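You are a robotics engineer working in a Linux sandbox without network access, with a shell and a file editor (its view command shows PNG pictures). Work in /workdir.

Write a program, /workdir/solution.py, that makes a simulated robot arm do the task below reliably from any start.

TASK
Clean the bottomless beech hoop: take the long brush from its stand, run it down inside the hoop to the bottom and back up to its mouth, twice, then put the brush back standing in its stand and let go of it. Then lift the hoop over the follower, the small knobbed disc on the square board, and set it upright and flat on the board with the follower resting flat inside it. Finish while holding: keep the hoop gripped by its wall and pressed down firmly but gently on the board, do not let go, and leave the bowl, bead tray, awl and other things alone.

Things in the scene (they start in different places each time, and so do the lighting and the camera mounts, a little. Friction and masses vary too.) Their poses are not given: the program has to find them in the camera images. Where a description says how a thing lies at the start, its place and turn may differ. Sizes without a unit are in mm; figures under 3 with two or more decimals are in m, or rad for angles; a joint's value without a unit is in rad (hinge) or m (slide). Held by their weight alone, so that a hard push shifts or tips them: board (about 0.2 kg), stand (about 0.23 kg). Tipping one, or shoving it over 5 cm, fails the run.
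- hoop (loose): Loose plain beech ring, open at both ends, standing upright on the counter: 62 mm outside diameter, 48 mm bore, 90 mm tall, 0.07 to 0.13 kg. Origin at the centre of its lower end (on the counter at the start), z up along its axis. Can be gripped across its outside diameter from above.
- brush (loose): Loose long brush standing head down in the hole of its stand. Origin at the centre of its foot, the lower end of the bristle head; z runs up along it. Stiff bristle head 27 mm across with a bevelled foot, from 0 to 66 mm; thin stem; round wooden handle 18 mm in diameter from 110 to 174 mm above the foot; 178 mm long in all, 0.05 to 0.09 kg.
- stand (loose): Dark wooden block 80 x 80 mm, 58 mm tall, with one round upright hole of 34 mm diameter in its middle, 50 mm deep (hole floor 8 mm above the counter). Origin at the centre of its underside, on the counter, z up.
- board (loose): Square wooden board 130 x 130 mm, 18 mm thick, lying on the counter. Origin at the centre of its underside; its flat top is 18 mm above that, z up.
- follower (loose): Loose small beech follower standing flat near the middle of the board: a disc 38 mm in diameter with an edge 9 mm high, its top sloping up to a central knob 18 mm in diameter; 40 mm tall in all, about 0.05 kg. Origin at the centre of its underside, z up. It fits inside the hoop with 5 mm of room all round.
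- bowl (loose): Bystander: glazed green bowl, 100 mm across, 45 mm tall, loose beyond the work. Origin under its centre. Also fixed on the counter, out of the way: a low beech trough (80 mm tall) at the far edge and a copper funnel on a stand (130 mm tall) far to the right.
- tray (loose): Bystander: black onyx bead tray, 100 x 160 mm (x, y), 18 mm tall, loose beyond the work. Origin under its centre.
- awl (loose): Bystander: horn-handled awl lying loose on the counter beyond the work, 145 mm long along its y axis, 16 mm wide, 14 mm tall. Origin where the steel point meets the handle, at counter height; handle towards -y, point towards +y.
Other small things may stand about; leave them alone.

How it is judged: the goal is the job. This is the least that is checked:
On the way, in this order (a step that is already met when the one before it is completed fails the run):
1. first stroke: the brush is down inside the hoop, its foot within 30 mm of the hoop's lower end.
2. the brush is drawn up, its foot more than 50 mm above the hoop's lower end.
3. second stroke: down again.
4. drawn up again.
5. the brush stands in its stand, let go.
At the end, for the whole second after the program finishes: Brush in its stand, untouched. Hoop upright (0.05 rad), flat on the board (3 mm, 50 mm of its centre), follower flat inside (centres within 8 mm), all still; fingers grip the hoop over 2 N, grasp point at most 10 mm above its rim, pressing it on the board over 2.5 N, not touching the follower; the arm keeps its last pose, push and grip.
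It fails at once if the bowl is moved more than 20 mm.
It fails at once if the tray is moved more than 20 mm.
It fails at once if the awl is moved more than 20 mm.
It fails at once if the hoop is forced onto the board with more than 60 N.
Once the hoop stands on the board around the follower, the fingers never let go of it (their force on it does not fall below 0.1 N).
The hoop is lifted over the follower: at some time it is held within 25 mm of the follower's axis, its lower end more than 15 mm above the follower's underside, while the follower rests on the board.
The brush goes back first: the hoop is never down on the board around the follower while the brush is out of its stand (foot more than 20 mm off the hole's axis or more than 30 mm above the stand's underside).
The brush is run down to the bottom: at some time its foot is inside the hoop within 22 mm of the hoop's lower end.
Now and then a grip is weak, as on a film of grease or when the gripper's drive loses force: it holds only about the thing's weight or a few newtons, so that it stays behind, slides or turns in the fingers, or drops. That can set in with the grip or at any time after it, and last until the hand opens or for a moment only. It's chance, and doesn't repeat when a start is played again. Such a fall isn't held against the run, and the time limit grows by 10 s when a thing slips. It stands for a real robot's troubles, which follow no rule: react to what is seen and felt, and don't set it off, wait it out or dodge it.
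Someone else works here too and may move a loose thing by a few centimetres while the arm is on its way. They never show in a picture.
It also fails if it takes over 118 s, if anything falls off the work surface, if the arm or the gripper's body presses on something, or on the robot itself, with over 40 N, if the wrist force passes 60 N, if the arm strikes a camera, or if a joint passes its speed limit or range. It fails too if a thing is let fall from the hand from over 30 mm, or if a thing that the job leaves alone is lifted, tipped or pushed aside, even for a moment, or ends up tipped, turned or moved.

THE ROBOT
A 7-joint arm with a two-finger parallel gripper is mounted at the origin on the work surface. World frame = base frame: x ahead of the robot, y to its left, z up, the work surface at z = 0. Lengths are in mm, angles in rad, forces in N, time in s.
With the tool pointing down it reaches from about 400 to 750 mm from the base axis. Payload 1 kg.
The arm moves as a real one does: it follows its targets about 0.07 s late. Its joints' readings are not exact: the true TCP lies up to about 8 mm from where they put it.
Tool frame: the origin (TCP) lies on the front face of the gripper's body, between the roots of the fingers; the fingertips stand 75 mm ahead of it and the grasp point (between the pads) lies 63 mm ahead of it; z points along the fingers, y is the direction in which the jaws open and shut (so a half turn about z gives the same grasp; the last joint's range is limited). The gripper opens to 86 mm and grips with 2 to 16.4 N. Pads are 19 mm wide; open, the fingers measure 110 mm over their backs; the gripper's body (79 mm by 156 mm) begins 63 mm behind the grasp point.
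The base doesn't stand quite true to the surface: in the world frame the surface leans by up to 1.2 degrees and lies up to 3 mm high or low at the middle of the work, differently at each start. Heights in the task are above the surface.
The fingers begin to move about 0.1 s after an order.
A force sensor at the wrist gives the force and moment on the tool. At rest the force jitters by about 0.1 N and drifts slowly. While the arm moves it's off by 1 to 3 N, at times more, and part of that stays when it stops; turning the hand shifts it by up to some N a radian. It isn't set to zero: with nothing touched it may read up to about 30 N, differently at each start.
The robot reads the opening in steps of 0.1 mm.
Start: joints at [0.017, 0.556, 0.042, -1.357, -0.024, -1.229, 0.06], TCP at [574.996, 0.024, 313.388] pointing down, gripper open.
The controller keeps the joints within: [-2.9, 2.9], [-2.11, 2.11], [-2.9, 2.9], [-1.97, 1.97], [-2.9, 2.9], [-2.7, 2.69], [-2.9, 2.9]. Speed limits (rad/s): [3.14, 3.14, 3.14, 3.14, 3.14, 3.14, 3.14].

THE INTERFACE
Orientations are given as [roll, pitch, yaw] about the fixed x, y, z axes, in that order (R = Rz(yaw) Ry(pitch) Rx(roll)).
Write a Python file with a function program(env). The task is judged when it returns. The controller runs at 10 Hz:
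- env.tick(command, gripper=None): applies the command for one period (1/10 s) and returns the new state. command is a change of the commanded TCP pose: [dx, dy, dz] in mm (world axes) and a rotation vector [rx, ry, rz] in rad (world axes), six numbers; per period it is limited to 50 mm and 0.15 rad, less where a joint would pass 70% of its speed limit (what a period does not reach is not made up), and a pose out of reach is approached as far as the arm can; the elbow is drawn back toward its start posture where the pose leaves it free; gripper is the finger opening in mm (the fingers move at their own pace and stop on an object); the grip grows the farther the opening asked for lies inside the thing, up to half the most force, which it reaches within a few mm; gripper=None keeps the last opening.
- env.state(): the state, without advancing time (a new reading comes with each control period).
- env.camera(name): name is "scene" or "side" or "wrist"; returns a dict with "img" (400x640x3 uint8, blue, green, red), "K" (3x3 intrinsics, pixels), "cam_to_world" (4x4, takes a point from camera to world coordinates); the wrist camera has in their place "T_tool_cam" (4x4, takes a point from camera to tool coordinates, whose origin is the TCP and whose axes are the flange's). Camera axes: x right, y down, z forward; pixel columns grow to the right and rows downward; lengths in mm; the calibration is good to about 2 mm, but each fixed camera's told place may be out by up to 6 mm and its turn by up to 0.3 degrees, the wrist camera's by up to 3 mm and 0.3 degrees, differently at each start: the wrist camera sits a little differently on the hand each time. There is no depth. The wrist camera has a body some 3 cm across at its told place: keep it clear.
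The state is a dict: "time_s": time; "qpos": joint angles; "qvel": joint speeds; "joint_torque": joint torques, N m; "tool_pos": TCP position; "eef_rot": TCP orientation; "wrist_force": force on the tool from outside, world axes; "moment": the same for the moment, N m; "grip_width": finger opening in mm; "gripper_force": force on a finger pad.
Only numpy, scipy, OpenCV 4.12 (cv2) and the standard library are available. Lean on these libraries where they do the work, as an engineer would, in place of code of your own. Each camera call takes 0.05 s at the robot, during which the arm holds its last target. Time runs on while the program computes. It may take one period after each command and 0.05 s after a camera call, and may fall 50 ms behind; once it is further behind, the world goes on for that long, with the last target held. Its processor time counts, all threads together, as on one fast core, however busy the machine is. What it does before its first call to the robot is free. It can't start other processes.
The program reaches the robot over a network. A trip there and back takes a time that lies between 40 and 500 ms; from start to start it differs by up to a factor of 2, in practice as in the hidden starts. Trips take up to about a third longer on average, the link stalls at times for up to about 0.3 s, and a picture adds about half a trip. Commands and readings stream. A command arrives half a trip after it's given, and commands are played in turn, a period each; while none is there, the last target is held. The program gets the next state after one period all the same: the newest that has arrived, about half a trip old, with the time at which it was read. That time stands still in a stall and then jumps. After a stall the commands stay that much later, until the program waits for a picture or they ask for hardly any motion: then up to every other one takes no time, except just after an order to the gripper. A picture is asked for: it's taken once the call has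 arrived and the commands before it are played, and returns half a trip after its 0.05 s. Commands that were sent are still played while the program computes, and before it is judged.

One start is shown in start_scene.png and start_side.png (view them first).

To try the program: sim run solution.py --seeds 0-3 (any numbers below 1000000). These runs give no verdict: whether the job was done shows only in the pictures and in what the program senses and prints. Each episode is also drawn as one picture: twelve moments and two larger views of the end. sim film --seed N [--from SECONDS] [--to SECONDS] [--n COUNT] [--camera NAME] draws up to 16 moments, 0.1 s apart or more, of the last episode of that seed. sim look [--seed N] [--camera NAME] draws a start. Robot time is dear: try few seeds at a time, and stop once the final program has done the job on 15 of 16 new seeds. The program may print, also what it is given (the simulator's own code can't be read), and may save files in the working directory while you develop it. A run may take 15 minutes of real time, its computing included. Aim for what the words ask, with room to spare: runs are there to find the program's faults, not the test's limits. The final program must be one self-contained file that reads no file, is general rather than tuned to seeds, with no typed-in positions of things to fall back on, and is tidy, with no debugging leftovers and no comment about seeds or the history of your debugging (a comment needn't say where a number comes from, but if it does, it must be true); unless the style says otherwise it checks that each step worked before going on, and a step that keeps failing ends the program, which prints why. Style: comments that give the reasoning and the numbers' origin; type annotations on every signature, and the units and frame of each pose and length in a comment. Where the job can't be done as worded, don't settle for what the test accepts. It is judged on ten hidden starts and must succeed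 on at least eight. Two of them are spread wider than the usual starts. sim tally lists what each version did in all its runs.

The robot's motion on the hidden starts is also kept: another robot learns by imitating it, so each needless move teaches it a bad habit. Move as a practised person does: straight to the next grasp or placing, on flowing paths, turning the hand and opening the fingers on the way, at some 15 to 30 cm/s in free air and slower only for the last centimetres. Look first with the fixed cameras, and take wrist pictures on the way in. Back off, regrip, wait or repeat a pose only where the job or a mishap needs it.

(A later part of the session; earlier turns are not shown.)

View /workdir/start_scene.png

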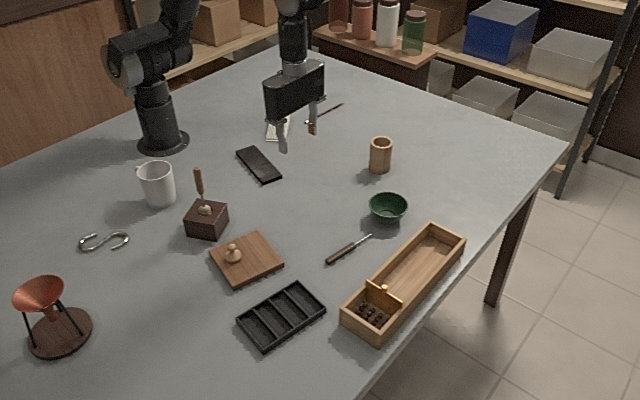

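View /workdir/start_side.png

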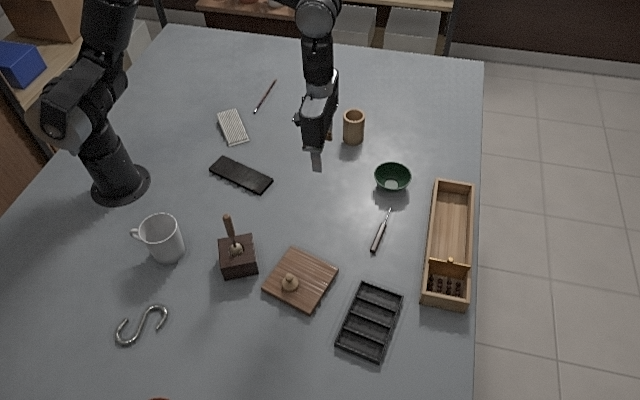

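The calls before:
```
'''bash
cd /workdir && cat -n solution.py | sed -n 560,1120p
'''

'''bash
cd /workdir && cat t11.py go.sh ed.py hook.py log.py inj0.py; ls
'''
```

```text
   560	                spring = min(spring + 0.1, 4.0)
   561	            change = self.tool[2, 3] - spring - self.target[2, 3]
   562	            if steady:  # Enough: stay, or ease off if it landed hard.
   563	                change = max(change, 0.0) if self.push > 2 * force else 0.0
   564	            else:
   565	                change = np.clip(change, -1.2, 0.0)
   566	            self.step(pose_of(Z * change) @ self.target)
   567	        return False
   568	
   569	    def close_on(self, thing: Thing, meanwhile: Callable[[], None] | None = None) -> None:
   570	        """Grip with full force, and check that the thing is between the pads. `meanwhile` may use
   571	        the half second that this takes."""
   572	        self.holding = None
   573	        asked = thing.grip_width - 10  # Far enough inside the thing for the full force
   574	        self.step(self.target, asked)
   575	        if meanwhile is not None:
   576	            meanwhile()
   577	        touching: set[float] = set()  # Times of the readings with the pads on the thing
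   578	
   579	        def closed() -> bool:
   580	            width, force = self.state["grip_width"], self.state["gripper_force"]
   581	            if force > 0.3 and width < thing.grip_width + 3:
   582	                touching.add(self.state["time_s"])
   583	            # A sound grip is up to its force by the second such reading.
   584	            return width < asked + 2 or (force > FIRM and bool(touching)) or len(touching) > 2
   585	
   586	        self.hold_until(closed)
   587	        if abs(self.state["grip_width"] - thing.grip_width) > 3:
   588	            raise Mishap(f"the fingers missed the {thing.name}")
   589	        self.holding, self.weak = thing, False
   590	
   591	    def let_go(self, opening: float = OPEN) -> None:
   592	        """Open to `opening` (mm) and wait until the pads are clear."""
   593	        clear = min(self.state["grip_width"] + 4, opening - 2)
   594	        self.holding, self.weak = None, False
   595	        if not self.hold_until(lambda: self.state["grip_width"] > clear
   596	                               and self.state["gripper_force"] < 0.5, opening):
   597	            raise GiveUp("the fingers do not open")
   598	
   599	    def look(self, camera: str) -> View:
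   600	        """Take a picture, with the hand marked as hiding what is behind it."""
   601	        shot = self.env.camera(camera)
   602	        self.state = self.env.state()
   603	        tool, half = self.tool, self.state["grip_width"] / 2
   604	        # The hand as boxes (mm, tool frame): fingers that taper to the pads, and the body.
   605	        hand = [np.r_[lattice((-10, 10), (side * half, side * (half + 8)), (50, 76)),
   606	                      lattice((-12, 12), (side * (half + 3), side * (half + 15)), (0, 30))]
   607	                for side in (-1, 1)]
   608	        if camera == "wrist":
   609	            view = View(shot["img"], shot["K"], tool @ shot["T_tool_cam"])
   610	            hand.append(lattice((-14, 14), (-78, 78), (-5, 0)))
   611	        else:
   612	            view = View(shot["img"], shot["K"], shot["cam_to_world"])
   613	            hand += [lattice(*box.T) for box in BULK]
   614	            heading, stoop = self.state["qpos"][:2]
   615	            elbow = SHOULDER + turn(Z * heading) @ turn((0, stoop, 0)) @ Z * UPPER_ARM
   616	            thickness = lattice(*[(-80, 80)] * 3)  # mm: generous for the forearm and its joints
   617	            view.hide([np.r_[elbow + thickness, apply(tool, WRIST) + thickness]])
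   618	        view.hide(apply(tool, solid) for solid in hand)
   619	        return view
   620	
   621	
   622	def within_reach(tool: Array) -> bool:
   623	    """Whether the arm can take this tool pose elbow up, with room left in every joint and the
   624	    wrist not near straight, where it would flip over."""
   625	    out = apply(tool, WRIST) - SHOULDER
   626	    span = np.linalg.norm(out)
   627	    if not 440 < span < 778:
   628	        return False
   629	    elbow = np.arccos((span ** 2 - UPPER_ARM ** 2 - FOREARM ** 2) / (2 * UPPER_ARM * FOREARM))
   630	    pitch = (np.arctan2(np.hypot(out[0], out[1]), out[2])
   631	             + np.arctan2(UPPER_ARM * np.sin(elbow), FOREARM + UPPER_ARM * np.cos(elbow)))
   632	    forearm = turn(Z * np.arctan2(out[1], out[0])) @ turn((0, pitch, 0))
   633	    wrist = Rotation.from_matrix(forearm.T @ tool[:3, :3] @ turn(Z * np.pi))
   634	    roll, fold, spin = wrist.as_euler("ZYZ")  # The last three joints
   635	    return abs(roll) < 1.9 and 0.35 < fold < 2.4 and abs(spin) < 2.65
   636	
   637	
   638	def can_turn(start: Array, end: Array) -> bool:
   639	    """Whether the tool poses on the direct way from `start` to `end` are all within reach."""
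   640	    twist = rotvec_of(end[:3, :3] @ start[:3, :3].T)
   641	    return all(within_reach(pose_of(start[:3, 3] * (1 - u) + end[:3, 3] * u,
   642	                                    turn(twist * u) @ start[:3, :3]))
   643	               for u in np.linspace(1, 0.15, 6))
   644	
   645	
   646	# ================================================================================================
   647	# The job
   648	# ================================================================================================
   649	FIXED_CAMERAS = ("scene", "side")
   650	FOUND = 0.42  # Match score in the fixed cameras that counts as finding a thing
   651	FITS = 0.45   # Share of the outline on edges that counts as a fit in the wrist camera
   652	# Places (mm, world) to search on the counter: a little more than the arm's reach, ahead of it.
   653	COUNTER = np.array([place for place in lattice(np.arange(250, 800, 6), np.arange(-520, 520, 6))
   654	                    if 340 < np.hypot(place[0], place[1]) < 790])
   655	LYING = turn((0, np.pi / 2, 0))  # Takes a thing's axis to the horizontal
   656	
   657	
   658	class Job:
   659	    """What is known about the things, and the steps that act on it."""
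   660	
   661	    def __init__(self, env: Any) -> None:
   662	        self.arm = Arm(env)
   663	        self.poses: dict[Thing, Array] = {}
   664	        self.held = np.eye(4)            # Pose of the held thing in the tool frame
   665	        self.holder: Thing | None = STAND  # What the brush stands in
   666	        self.axes = Z * 1e-6             # Sum of the standing hoop's axes (world) as measured so far
   667	        self.levels: dict[Thing, Array] = {}  # Points of the counter (mm, world) seen from close
   668	        self.grasp_point = GRASP_POINT.copy()  # mm, tool frame: where the wrist camera puts it
   669	        self.lost_at = START_TCP         # mm, world: where the hand last lost its load
   670	        self.first_views: list[View] = []  # The fixed cameras' pictures of the start
   671	        self.sites: list[Array] = []     # mm, world: where board, stand and hoop stood at the start
   672	        self.tried_in_vain: list[Thing | None] = []  # Holders in which the brush did not show
   673	        self.strokes = 0                 # Times the brush was run down to the bottom
   674	
   675	    def run(self) -> None:
   676	        """Do the job; after a mishap, take it up again from what the cameras show."""
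   677	        for mishaps in range(MISHAPS + 1):
   678	            try:
   679	                if mishaps:
   680	                    self.back_off()
   681	                self.survey(after_mishap=mishaps > 0)
   682	                for thing in (HOOP, BRUSH):
   683	                    if self.poses[thing][2, 2] < 0.7:
   684	                        self.stand_up(thing)
   685	                if not self.brush_is_done():
   686	                    self.take_brush()
   687	                    self.scrub()
   688	                    self.put_brush_back()
   689	                self.take_hoop()
   690	                self.seat_hoop()
   691	                return
   692	            except Mishap as mishap:
   693	                print(f"{self.arm.state['time_s']:.1f} s: {mishap}")
   694	                if self.arm.state["time_s"] > LAST_START:
   695	                    raise GiveUp(f"{mishap}, and there is no time for another try") from None
   696	        raise GiveUp(f"{MISHAPS + 1} attempts went wrong")
   697	
   698	    # ---- Finding things ------------------------------------------------------------------------
   699	    @property
   700	    def up(self) -> Array:
   701	        """The counter's normal (world): the mean of the hoop's measured axes, at first plain z."""
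   702	        return self.axes / np.linalg.norm(self.axes)
   703	
   704	    def at(self, thing: Thing, height: float = 0.0) -> Array:
   705	        """The point (mm, world) at this height on a thing's axis."""
   706	        return apply(self.poses[thing], Z * height)
   707	
   708	    def on_counter(self, place: Array) -> Array:
   709	        """The point of the counter (mm, world) under `place`, as well as it is known."""
   710	        if not self.levels:
   711	            return place * (1, 1, 0)
   712	        known = min(self.levels.values(), key=lambda point: apart(point, place))
   713	        return place - Z * np.dot(place - known, self.up) / self.up[2]
   714	
   715	    def survey(self, after_mishap: bool) -> None:
   716	        """Find everything with the two fixed cameras, to within some 15 mm."""
   717	        views = [self.arm.look(camera) for camera in FIXED_CAMERAS]
   718	        origin, free = np.zeros(3), COUNTER
   719	        for thing in (BOARD, STAND, HOOP):
   720	            poses = yawed(origin, 6 if thing.square else 1, np.pi / 2)
   721	            if thing is HOOP and after_mishap:  # It may have landed anywhere, and on its side.
   722	                score, pose = self.find_fallen(HOOP, 31, views, self.changes(views))
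   723	            else:
   724	                score, pose = find(thing, poses, free, views)
   725	            if score < FOUND:
   726	                raise Mishap(f"the fixed cameras do not show the {thing.name}")
   727	            level = self.on_counter(pose[:3, 3])[2]
   728	            if thing is HOOP and self.on_board(apply(pose, Z * 45)):
   729	                level += BOARD.height
   730	            self.poses[thing] = pose_of(Z * level) @ pose
   731	            free = free[np.linalg.norm(free[:, :2] - pose[:2, 3], axis=1) > 70]
   732	        self.spot_follower(views)
   733	        if not self.first_views:
   734	            self.first_views = views
   735	            self.sites = [self.at(thing) for thing in (BOARD, STAND, HOOP)]
   736	        if after_mishap:
   737	            self.spot_brush(views)
   738	        else:  # As the task says; the wrist camera will check it.
   739	            self.poses[BRUSH] = pose_of(self.at(STAND, HOLE_FLOOR))
   740	
   741	    def changes(self, views: Sequence[View]) -> list[View]:
   742	        """The fixed cameras' views without the edges that were there at the start."""
   743	        return [view.since(first) for view, first in zip(views, self.first_views)] or list(views)
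   744	
   745	    @staticmethod
   746	    def find_fallen(thing: Thing, axis_height: float, views: Sequence[View],
   747	                    changes: Sequence[View]) -> tuple[float, Array]:
   748	        """Find a thing anywhere on the counter, standing or else newly lying with its axis at this
   749	        height (mm). To one camera the two look much alike, so lying has to match clearly better."""
   750	        lying = [pose @ pose_of(-Z * thing.height / 2)
   751	                 for pose in yawed(Z * axis_height, 48, 2 * np.pi, LYING)]
   752	        standing = find(thing, [np.eye(4)], COUNTER, views)
   753	        fallen = find(thing, lying, COUNTER, changes)
   754	        return fallen if fallen[0] > standing[0] + 0.05 else standing
   755	
   756	    def spot_follower(self, views: Sequence[View]) -> None:
   757	        """Find the follower with the fixed cameras. Each looks for it relative to where it sees
   758	        the board, so that their scores add up in spite of their different errors."""
   759	        board = pose_of(-Z * self.at(BOARD)[2]) @ self.poses[BOARD]
   760	        offsets = around(48, 2) @ board[:3, :3].T
   761	        scores = np.zeros(len(offsets))
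   762	        for view in views:
   763	            clearness, seen = search(BOARD, [board], around(20, 1), [view])
   764	            top = pose_of(apply(seen, Z * BOARD.height))
   765	            scores += clearness * match(FOLLOWER, top, offsets, view, 60)
   766	        self.poses[FOLLOWER] = pose_of(self.at(BOARD, BOARD.height) + offsets[scores.argmax()])
   767	
   768	    def brush_in_stand(self, view: View, first: View) -> bool | None:
   769	        """What one fixed camera says to that. None if it cannot tell: the arm is in the way, or the
   770	        brush did not show well against its background in that camera's `first` picture either."""
   771	        foot = self.at(STAND) * (1, 1, 0) + Z * HOLE_FLOOR
   772	
   773	        def score(picture: View) -> float:
   774	            return search(BRUSH_TOP, leaning(foot, 0.1, 0.1), around(40, 2), [picture])[0]
   775	
   776	        if score(view) > FOUND:
   777	            return True
   778	        in_sight = view.sees(view.project(np.vstack(BRUSH_TOP.solids(pose_of(foot))))).all()
   779	        return False if in_sight and score(first) > FOUND + 0.2 else None
   780	
   781	    def spot_brush(self, views: Sequence[View]) -> None:
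   782	        """Tell from the fixed cameras whether the brush is in the stand, in the hoop, or loose."""
   783	        home = pose_of(self.at(STAND, HOLE_FLOOR))
   784	        answers = [self.brush_in_stand(*pair) for pair in zip(views, self.first_views or views)]
   785	        if self.brush_is_done() and (True in answers or False not in answers):
   786	            self.poses[BRUSH] = home
   787	            return
   788	        foot = self.at(STAND) * (1, 1, 0) + Z * HOLE_FLOOR
   789	        score, _ = find(BRUSH_TOP, leaning(foot, 0.1, 0.1), around(15, 3), views)
   790	        options = [(score, home, STAND)]
   791	        if score < FOUND + 0.1 or STAND in self.tried_in_vain:
   792	            # Elsewhere it must be something new: the awl, for one, is much like a lying brush.
   793	            views = self.changes(views)
   794	            foot = self.at(HOOP) * (1, 1, 0)
   795	            score, _ = find(HANDLE, leaning(foot, 0.3, 0.1), around(15, 3), views)
   796	            options.append((score, pose_of(self.at(HOOP)), HOOP))
   797	            # Lying, it rests on its head and its handle's end: its axis is some 12 mm up.
   798	            score, pose = self.find_fallen(BRUSH, 12, views, views)
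   799	            options.append((score, pose_of(Z * self.on_counter(pose[:3, 3])[2]) @ pose, None))
   800	        # A place where the wrist camera has just failed to find it counts for less.
   801	        _, self.poses[BRUSH], self.holder = max(
< truncated lines 243-324 >
...D:
   884	            self.spot_follower(views)
   885	
   886	    # ---- Gripping, lifting and carrying --------------------------------------------------------
   887	    def check_load(self) -> None:
   888	        """Raise a mishap if the thing has left the fingers."""
   889	        if self.arm.lost():
   890	            self.lost_at = apply(self.arm.tool, GRASP_POINT)
   891	            raise Mishap(f"the {self.arm.holding.name} slipped out of the fingers")
   892	
   893	    def carry(self, route: Route, upright: bool = False, blend: float = 30.0,
   894	              stop: Callable[[], bool] | None = None) -> bool:
   895	        """Lead the held thing's lower end along the route, if asked setting it upright as it goes.
   896	
   897	        Returns False if `stop` came true on the way.
   898	        """
   899	        rotation = self.arm.target[:3, :3]
   900	        if upright:
   901	            rotation = swing(rotation @ self.held[:3, 2], self.up) @ rotation
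   902	        arrived = self.arm.move(route, self.held[:3, 3], rotation, blend,
   903	                                stop=lambda: self.arm.lost() or (stop is not None and stop()))
   904	        self.check_load()
   905	        return arrived
   906	
   907	    def lower_end(self) -> Array:
   908	        """Where the held thing's lower end is commanded to be (mm, world)."""
   909	        return apply(self.arm.target, self.held[:3, 3])
   910	
   911	    def hover(self, thing: Thing) -> None:
   912	        """Bring the open hand over a standing thing's top, clear of the brush's tall handle."""
   913	        above = self.at(thing, thing.height) + Z * (HEADROOM + FINGERTIP)
   914	        here, handle = apply(self.arm.target, GRASP_POINT), self.at(BRUSH, BRUSH.height)
   915	        route, span = [], apart(here, above)
   916	        if span > 20:
   917	            heading = (above - here) * (1, 1, 0) / span
   918	            passing = np.clip(np.dot(handle - here, heading), 0, span)  # mm along the way
   919	            if apart(handle, here + heading * passing) < 110:  # The gripper's body is 156 mm wide.
   920	                risen = here + Z * max(handle[2] + 22 + FINGERTIP - here[2], 0)
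   921	                if risen[2] > here[2] + 12:
   922	                    route.append((risen, TRAVEL))
   923	                if passing + 80 < span:  # Stay up until the fingers' backs, 55 mm out, are past.
   924	                    route.append((risen + heading * (passing + 70), TRAVEL))
   925	        self.arm.move(route + [(above, TRAVEL)], rotation=swing(Z, self.up) @ DOWN, blend=45,
   926	                      opening=OPEN)
   927	
   928	    def grasp(self, thing: Thing, meanwhile: Callable[[], None] | None = None) -> None:
   929	        """Come down along a standing thing's axis and grip it."""
   930	        arm = self.arm
   931	        axis = self.poses[thing][:3, 2]
   932	        axis = axis if axis[2] < np.cos(0.07) else self.up  # Follow a true lean, not the noise.
   933	        spot = self.at(thing, thing.grip_height)
   934	        entry = spot + axis * (thing.height - thing.grip_height + FINGERTIP + 6)
   935	        if not arm.move([(entry, NEAR), (spot, NEAR)], self.grasp_point, swing(Z, axis) @ DOWN,
   936	                        blend=20, stop=arm.upset):
   937	            raise Mishap(f"the hand bumped into something at the {thing.name}")
   938	        arm.close_on(thing, meanwhile)
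   939	        self.held = np.linalg.inv(arm.target) @ pose_of(spot - axis * thing.grip_height,
   940	                                                        swing(Z, axis))
   941	
   942	    def regrip(self, rest: Array) -> None:
   943	        """The grip has gone weak: stand the thing on `rest` (mm, world) and grip it afresh."""
   944	        arm, thing = self.arm, self.arm.holding
   945	        print(f"{arm.state['time_s']:.1f} s: weak grip on the {thing.name}, gripping again")
   946	        arm.settle()
   947	        self.check_load()
   948	        route = [(rest, 2 * CAREFUL)]
   949	        if apart(self.lower_end(), rest) > 3:
   950	            route.insert(0, (rest + Z * (self.lower_end() - rest)[2], TRAVEL))
   951	        # If it has slid it touches down early; the hand then loosens and slides on down it.
   952	        self.carry(route, upright=True, blend=20, stop=arm.upset)
   953	        arm.let_go(thing.grip_width + 7)
   954	        spot = rest + self.up * thing.grip_height
   955	        if np.linalg.norm(apply(arm.target, self.grasp_point) - spot) > 3:
   956	            arm.move([(spot, CAREFUL)], self.grasp_point, swing(Z, self.up) @ DOWN)
   957	        arm.close_on(thing)
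   958	        self.held = np.linalg.inv(arm.target) @ pose_of(rest, swing(Z, self.up))
   959	
   960	    def lift_brush(self, route: Route) -> None:
   961	        """Draw the brush up from where it stands and on along the route. If the grip goes weak
   962	        while the brush is still over that place, go back and grip again; later, moving on to the
   963	        next place is the shortest way to safety."""
   964	        rest = self.lower_end()
   965	        if self.holder is HOOP:
   966	            rest[2] = self.at(HOOP)[2]  # A stroke ends a little above the counter.
   967	        for tries_left in range(TRIES - 1, -1, -1):
   968	            def slipping() -> bool:
   969	                return tries_left > 0 and self.arm.weak and apart(self.lower_end(), rest) < 4
   970	
   971	            if not slipping() and self.carry(route, blend=38, stop=slipping):
   972	                return
   973	            self.regrip(rest)
   974	
   975	    def back_off(self) -> None:
   976	        """After a mishap: open the hand and raise it over everything, so the cameras can see."""
   977	        arm = self.arm
   978	        arm.let_go()
   979	        arm.settle()
   980	        arm.sync()
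   981	        here = apply(arm.target, GRASP_POINT)
   982	        clear = here - arm.target[:3, 2] * 40  # Off whatever is between the fingers
   983	        tallest = BOARD.height + HOOP.height if self.brush_is_done() else HOLE_FLOOR + BRUSH.height
   984	        height = tallest + HEADROOM + FINGERTIP
   985	        if here[2] < height - 10:
   986	            arm.move([(clear, NEAR), (clear + Z * max(height - clear[2], 1), TRAVEL)])
   987	        if np.linalg.norm(rotvec_of(arm.target[:3, :3] @ DOWN.T)) > 0.5:
   988	            self.turn_hand(clear, HOLE_FLOOR + BRUSH.height + 2 * HEADROOM, DOWN)
   989	
   990	    # ---- The steps -----------------------------------------------------------------------------
   991	    def take_brush(self) -> None:
   992	        """Grip the brush where it stands: in the stand, or after a mishap in the hoop or loose."""
   993	        self.hover(BRUSH)
   994	        view = self.look_close()
   995	        # The foot's play and the greatest lean follow from the 27 mm head in each bore.
   996	        foot, play, most = self.at(BRUSH), 24.0, 0.0
   997	        if self.holder is not None:
   998	            if not self.locate(self.holder, view):
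   999	                raise Mishap(f"the wrist camera does not show the {self.holder.name}")
  1000	            foot, play, most = ((self.at(STAND, HOLE_FLOOR), 6.0, 0.12) if self.holder is STAND
  1001	                                else (self.at(HOOP), 14.0, 0.36))
  1002	        shape = BRUSH if self.holder is None else BRUSH_TOP
  1003	        _, guess = search(shape, leaning(foot, most, 0.04), around(play, 1), [view])
  1004	        share, self.poses[BRUSH] = refine(shape, guess, view, 0.2 if self.holder else 3, 0.03)
  1005	        if share < FITS:
  1006	            self.tried_in_vain.append(self.holder)
  1007	            raise Mishap("the wrist camera does not show the brush")
  1008	        self.tried_in_vain.clear()
  1009	        self.grasp(BRUSH)
  1010	        if self.holder is HOOP:
  1011	            self.carry([(self.at(HOOP, 5), CAREFUL)], upright=True)
  1012	
  1013	    def enter(self, holder: Thing, floor: float) -> None:
  1014	        """From just over the holder's mouth, look, and lower the brush to the height `floor` (mm)
  1015	        in it."""
  1016	        for _ in range(TRIES + 1):
  1017	            view = self.look_close()
  1018	            # The pads centre the handle, which shows how far sideways the camera is off.
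  1019	            self.grasp_point[1] = np.clip(apply(self.held, Z * BRUSH.grip_height)[1], -4, 4)
  1020	            if not self.locate(holder, view):
  1021	                self.locate_again(holder)
  1022	                self.carry([(self.at(holder, holder.height + HEADROOM), NEAR)])
  1023	                continue
  1024	            # Aim at the mouth, which the camera measures best. Pass it slowly: a bump there is
  1025	            # felt up to half a second late.
  1026	            mouth = self.at(holder, holder.height)
  1027	            end = mouth + Z * (floor - holder.height)
  1028	            route = [(mouth + Z * 10, NEAR), (mouth + Z * 2, NEAR), (mouth - Z * 12, CAREFUL),
  1029	                     (end, NEAR)]
  1030	            down = self.carry(route, upright=True, blend=8, stop=self.arm.upset) or self.reached(end)
  1031	            if down and (holder is STAND or self.brush_in_hoop()):
  1032	                self.holder = holder
  1033	                return
  1034	            print(f"{self.arm.state['time_s']:.1f} s: the brush missed the {holder.name}'s mouth")
  1035	            self.carry([(self.lower_end() * (1, 1, 0) + Z * (mouth[2] + HEADROOM), NEAR)])
  1036	        raise GiveUp(f"the brush does not go into the {holder.name}")
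  1037	
  1038	    def brush_in_hoop(self) -> bool:
  1039	        """Whether the lowered brush is inside the hoop. Had the hoop been moved at the last moment,
  1040	        the brush could have gone down beside it without a bump."""
  1041	        return (self.locate(HOOP, self.look_close(measure_load=False))
  1042	                and apart(self.lower_end(), self.at(HOOP)) < 24)  # The bore's radius
  1043	
  1044	    def reached(self, place: Array) -> bool:
  1045	        """After a bump: whether the held thing had come within 6 mm of `place` (mm, world) when it
  1046	        was felt, so that the bump was only its landing."""
  1047	        return bool(apply(self.arm.tool, self.held[:3, 3])[2] < place[2] + 6)
  1048	
  1049	    def way_out(self, holder: Thing, to: Thing) -> Route:
  1050	        """The route for the brush's foot out of one holder and to just over the other."""
  1051	        here, end = self.lower_end(), self.at(to, to.height + HEADROOM)
  1052	        # High enough for the rounded corner to begin clear of the mouth, and in any case for the
  1053	        # foot to pass over the hoop. Gently while the head is in the holder.
  1054	        mouth = self.at(holder, holder.height)
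  1055	        height = max(mouth[2] + 44, self.at(HOOP, HOOP.height + HEADROOM)[2])
  1056	        corner = here * (1, 1, 0) + Z * height
  1057	        route = [(corner - Z * min(height - mouth[2], (height - here[2]) * 0.9), NEAR),
  1058	                 (corner, TRAVEL), (end, TRAVEL)]
  1059	        # The joints break away one by one as the arm reverses, which would drag the stand along.
  1060	        return [(here + Z * 6, CAREFUL)] + route if holder is STAND else route
  1061	
  1062	    def scrub(self) -> None:
  1063	        """Run the brush down the hoop and up to its mouth until that is done twice. The last way
  1064	        up is the start of put_brush_back."""
  1065	        bottom = 4.0  # mm over the counter: as near as the heights can be trusted
  1066	        if self.holder is not HOOP and self.strokes < 2:
  1067	            self.lift_brush(self.way_out(self.holder or HOOP, HOOP))
  1068	            self.enter(HOOP, bottom)
  1069	            self.strokes += 1
  1070	        while self.strokes < 2:
  1071	            self.lift_brush([(self.at(HOOP, HOOP.height - 4), NEAR)])
  1072	            end = self.at(HOOP, bottom)
  1073	            if not self.carry([(end, NEAR)], stop=self.arm.upset) and not self.reached(end):
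  1074	                self.carry([(end, CAREFUL)])  # It has slid down; the counter pushes it back up.
  1075	            self.strokes += 1
  1076	
  1077	    def put_brush_back(self) -> None:
  1078	        """Draw the brush out of the hoop, stand it in its stand and let go."""
  1079	        self.lift_brush(self.way_out(HOOP, STAND))
  1080	        self.enter(STAND, HOLE_FLOOR + 0.5)
  1081	        self.arm.let_go()
  1082	        self.poses[BRUSH] = pose_of(self.at(STAND, HOLE_FLOOR))
  1083	
  1084	    def take_hoop(self) -> None:
  1085	        """Go to the hoop and grip it across its wall."""
  1086	        self.hover(HOOP)
  1087	        if not self.locate(HOOP, self.look_close()):
  1088	            raise Mishap("the wrist camera does not show the hoop")
  1089	        self.grasp(HOOP, meanwhile=self.check_brush)
  1090	
  1091	    def check_brush(self) -> None:
  1092	        """Check that the brush has stayed in its stand. If neither fixed camera can tell, its
  1093	        having gone in without a bump must do."""
  1094	        answers = []
  1095	        for camera, first in zip(FIXED_CAMERAS, self.first_views):
  1096	            answers.append(self.brush_in_stand(self.arm.look(camera), first))
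  1097	            if answers[-1]:
  1098	                return
  1099	        if False in answers:
  1100	            raise Mishap("the brush is not in its stand")
  1101	
  1102	    def way_to_follower(self, far_side: bool) -> Route:
  1103	        """The route for the hoop's lower end to where the wrist camera sees the follower."""
  1104	        here, follower = self.lower_end(), self.at(FOLLOWER)
  1105	        # Short of the follower and a little nearer the base, or the hoop hides it; 18 mm over it.
  1106	        side = 1.0 if (here[1] > follower[1]) != far_side else -1.0
  1107	        end = follower + (-32, side * 58, FOLLOWER.height + 18)
  1108	        route = [(end, TRAVEL)]
  1109	        # The brush is too tall to pass over without a long fall if the hoop slips, so go round
  1110	        # it. 105 mm leaves over 40 mm between it and the hoop or the hand.
  1111	        brush = self.at(BRUSH) * (1, 1, 0) + Z * end[2]
  1112	        heading = (end - here) * (1, 1, 0) / max(apart(end, here), 1.0)
  1113	        across = np.cross(Z, heading)
  1114	        if (0 < np.dot(brush - here, heading) < apart(end, here)
  1115	                and abs(np.dot(brush - here, across)) < 105):
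  1116	            ways = [[brush + across * sign * 105 + heading * run for run in (-45, 45)]
  1117	                    for sign in (-1, 1)]
  1118	            way = min(ways, key=lambda way: apart(here, way[0]) + apart(way[1], end) + 10 * sum(
  1119	                max(430 - np.hypot(*point[:2]), np.hypot(*point[:2]) - 720, 0) for point in way))
  1120	            route = [(point, TRAVEL) for point in way] + route
```

```text
import pickle,glob
from solution import *
np.set_printoptions(suppress=True,precision=0)
class E:
    def __init__(s,p): s.p=p; s.st=p[0][2]
    def state(s): return s.st
    def camera(s,n): x=s.p.pop(0); s.st=x[2]; return x[1]
for f in sorted(glob.glob('d/[bn]*.pkl'))+['d/c10.pkl','d/c11.pkl','d/c13.pkl','d/c9.pkl']:
    d=pickle.load(open(f,'rb')); j=Job(E(d['pics'][:2])); j.survey(False)
    F=[n[2] for n in d['notes'] if n[1]=='follower']; B=[n[2] for n in d['notes'] if n[1]=='board']
    if F: print(f,'rel err',(j.at(FOLLOWER)-j.at(BOARD)-(F[-1]-B[-1])[:3,3])[:2],'abs',(j.at(FOLLOWER)-F[-1][:3,3]))
#!/bin/bash
# go.sh tag seeds [extra]
cat solution.py log.py hook.py $3 > dev.py; sim run dev.py --seeds $2 > run.log; grep -v "drawn, pic\|printed:\|  ID " run.log; python3 ren.py $1; cat run.log >> all.log
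import re
s=open('solution.py').read()
def rep(a,b):
    global s
    assert s.count(a)==1,(s.count(a),a); s=s.replace(a,b)
def between(a,b,new):
    global s
    i=s.index(a); j=s.index(b,i); s=s[:i]+new+s[j:]
def save(): open('solution.py','w').write(s)

np.set_printoptions(suppress=True,precision=1,linewidth=200)
_program=program; _refine=refine; _find=find; _LOG=[None]; _look=Arm.look
def look(self,cam):
    v=_look(self,cam); v.idx=len(_LOG[0].pics)-1; v.tool=self.tool; v.err=self.tool[:3,3]-self.target[:3,3]; return v
Arm.look=look
def refine(t,g,v,*a):
    r=_refine(t,g,v,*a); L=np.linalg.inv(v.tool)@r[1]
    _LOG[0].notes.append((v.idx,t.name if t is not BRUSH_TOP else 'top',r[1]))
    if VERBOSE: print('  %.1f %-8s q%.2f'%(_LOG[0].state()['time_s'],t.name,r[0]),r[1][:3,3],(r[1][:2,2]*1000).round(),'tool',L[:3,3],(L[:2,2]*1000).round(),'err',v.err)
    return r
def find(t,*a):
    r=_find(t,*a)
    if VERBOSE and _LOG[0].state()['time_s']>2: print('  find',t.name,'%.2f'%r[0],r[1][:3,3],r[1][:3,2])
    return r
VERBOSE=True
def program(env):
    env=_LOG[0]=Log(env)
    try:
        _program(env)
        for _ in range(10): env.tick(np.zeros(6))
        env.camera('side'); env.camera('scene')
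    finally: env.save()
_search=search
def search(t,poses,shifts,views,count=60):
    r=_search(t,poses,shifts,views,count)
    if VERBOSE and t is BRUSH_TOP and len(shifts)==41*41: print('  glance %.2f'%r[0])
    return r
import pickle
class Log:
    def __init__(s,env): s.env=env; s.ticks=[]; s.pics=[]; s.notes=[]; s.cmd=np.zeros(6)
    def state(s): return s.env.state()
    def tick(s,c,gripper=None):
        st=s.env.tick(c,gripper); s.cmd=s.cmd+c; s.ticks.append((s.cmd,gripper,st)); return st
    def camera(s,n):
        c=s.env.camera(n); s.pics.append((n,c,s.env.state(),len(s.ticks))); return c
    def save(s):
        c=[p for p in s.pics if p[0]=='scene'][0][1]
        i='%d'%(abs(c['cam_to_world'][0,3])*1000)
        pickle.dump(dict(ticks=s.ticks,pics=s.pics,notes=s.notes),open(f'/workdir/d/c{i}.pkl','wb')); print('ID',i)

IDS={1180721: 0, 1197659: 1, 1196044: 2, 1181465: 3, 1205915: 4, 1187165: 5, 1194887: 6, 1164755: 7, 1218299: 8, 1199521: 9, 1195727: 10, 1168312: 11, 1174548: 12, 1215624: 13, 1191098: 14, 1179292: 15}
_tick=Log.tick; _state=Log.state
class I: t0=None; done=False; fake=False; n=0; asked=None
def _f(st):
    if I.fake and st['gripper_force']>5: st=dict(st,gripper_force=5.0)
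    return st
def tick(s,c,gripper=None):
    seed=IDS[int(abs(s.pics[0][1]['cam_to_world'][0,3])*1000)]; thing,kind,cond=SPEC[seed]
    if gripper is not None:
        if I.asked is not None and gripper>I.asked+5: I.fake=False; I.n=0; I.asked=None; I.t0=None
        if abs(gripper-(8 if thing=='brush' else 51.5))<1: I.t0=len(s.ticks); I.asked=gripper; I.p0=s.cmd[:3].copy()
    if I.t0 is not None and not I.done:
        d=s.cmd[:3]-I.p0
        if cond(len(s.ticks)-I.t0,np.hypot(*d[:2]),d[2]):
            I.done=True; print('  INJECT',kind,'at %.1f'%_state(s)['time_s'],d)
            if kind=='fake': I.fake=True
            else: I.n=4; gripper=I.asked+10+(6 if kind=='drop' else 0)
    elif I.n:
        I.n-=1
        if I.n==0: gripper=I.asked
    return _f(_tick(s,c,gripper))
Log.tick=tick; Log.state=lambda s:_f(_state(s))
all.log
cap.log
cap.py
d
dev.py
e1.py
e2.py
ed.py
go.sh
hook.py
inj.py
inj0.py
log.py
mont.py
mot.py
n1.txt
ov.py
p1.py
p2.py
p3.py
p4.py
p5.py
p6.py
p7.py
p8.py
p9.py
pics
ren.py
run.log
solution.py
sp.py
start_scene.png
start_side.png
t1.py
t10.py
t11.py
t2.py
t3.py
t4.py
t5.py
t6.py
t7.py
t8.py
t9.py
tf.py
tr.py
vis.py
```

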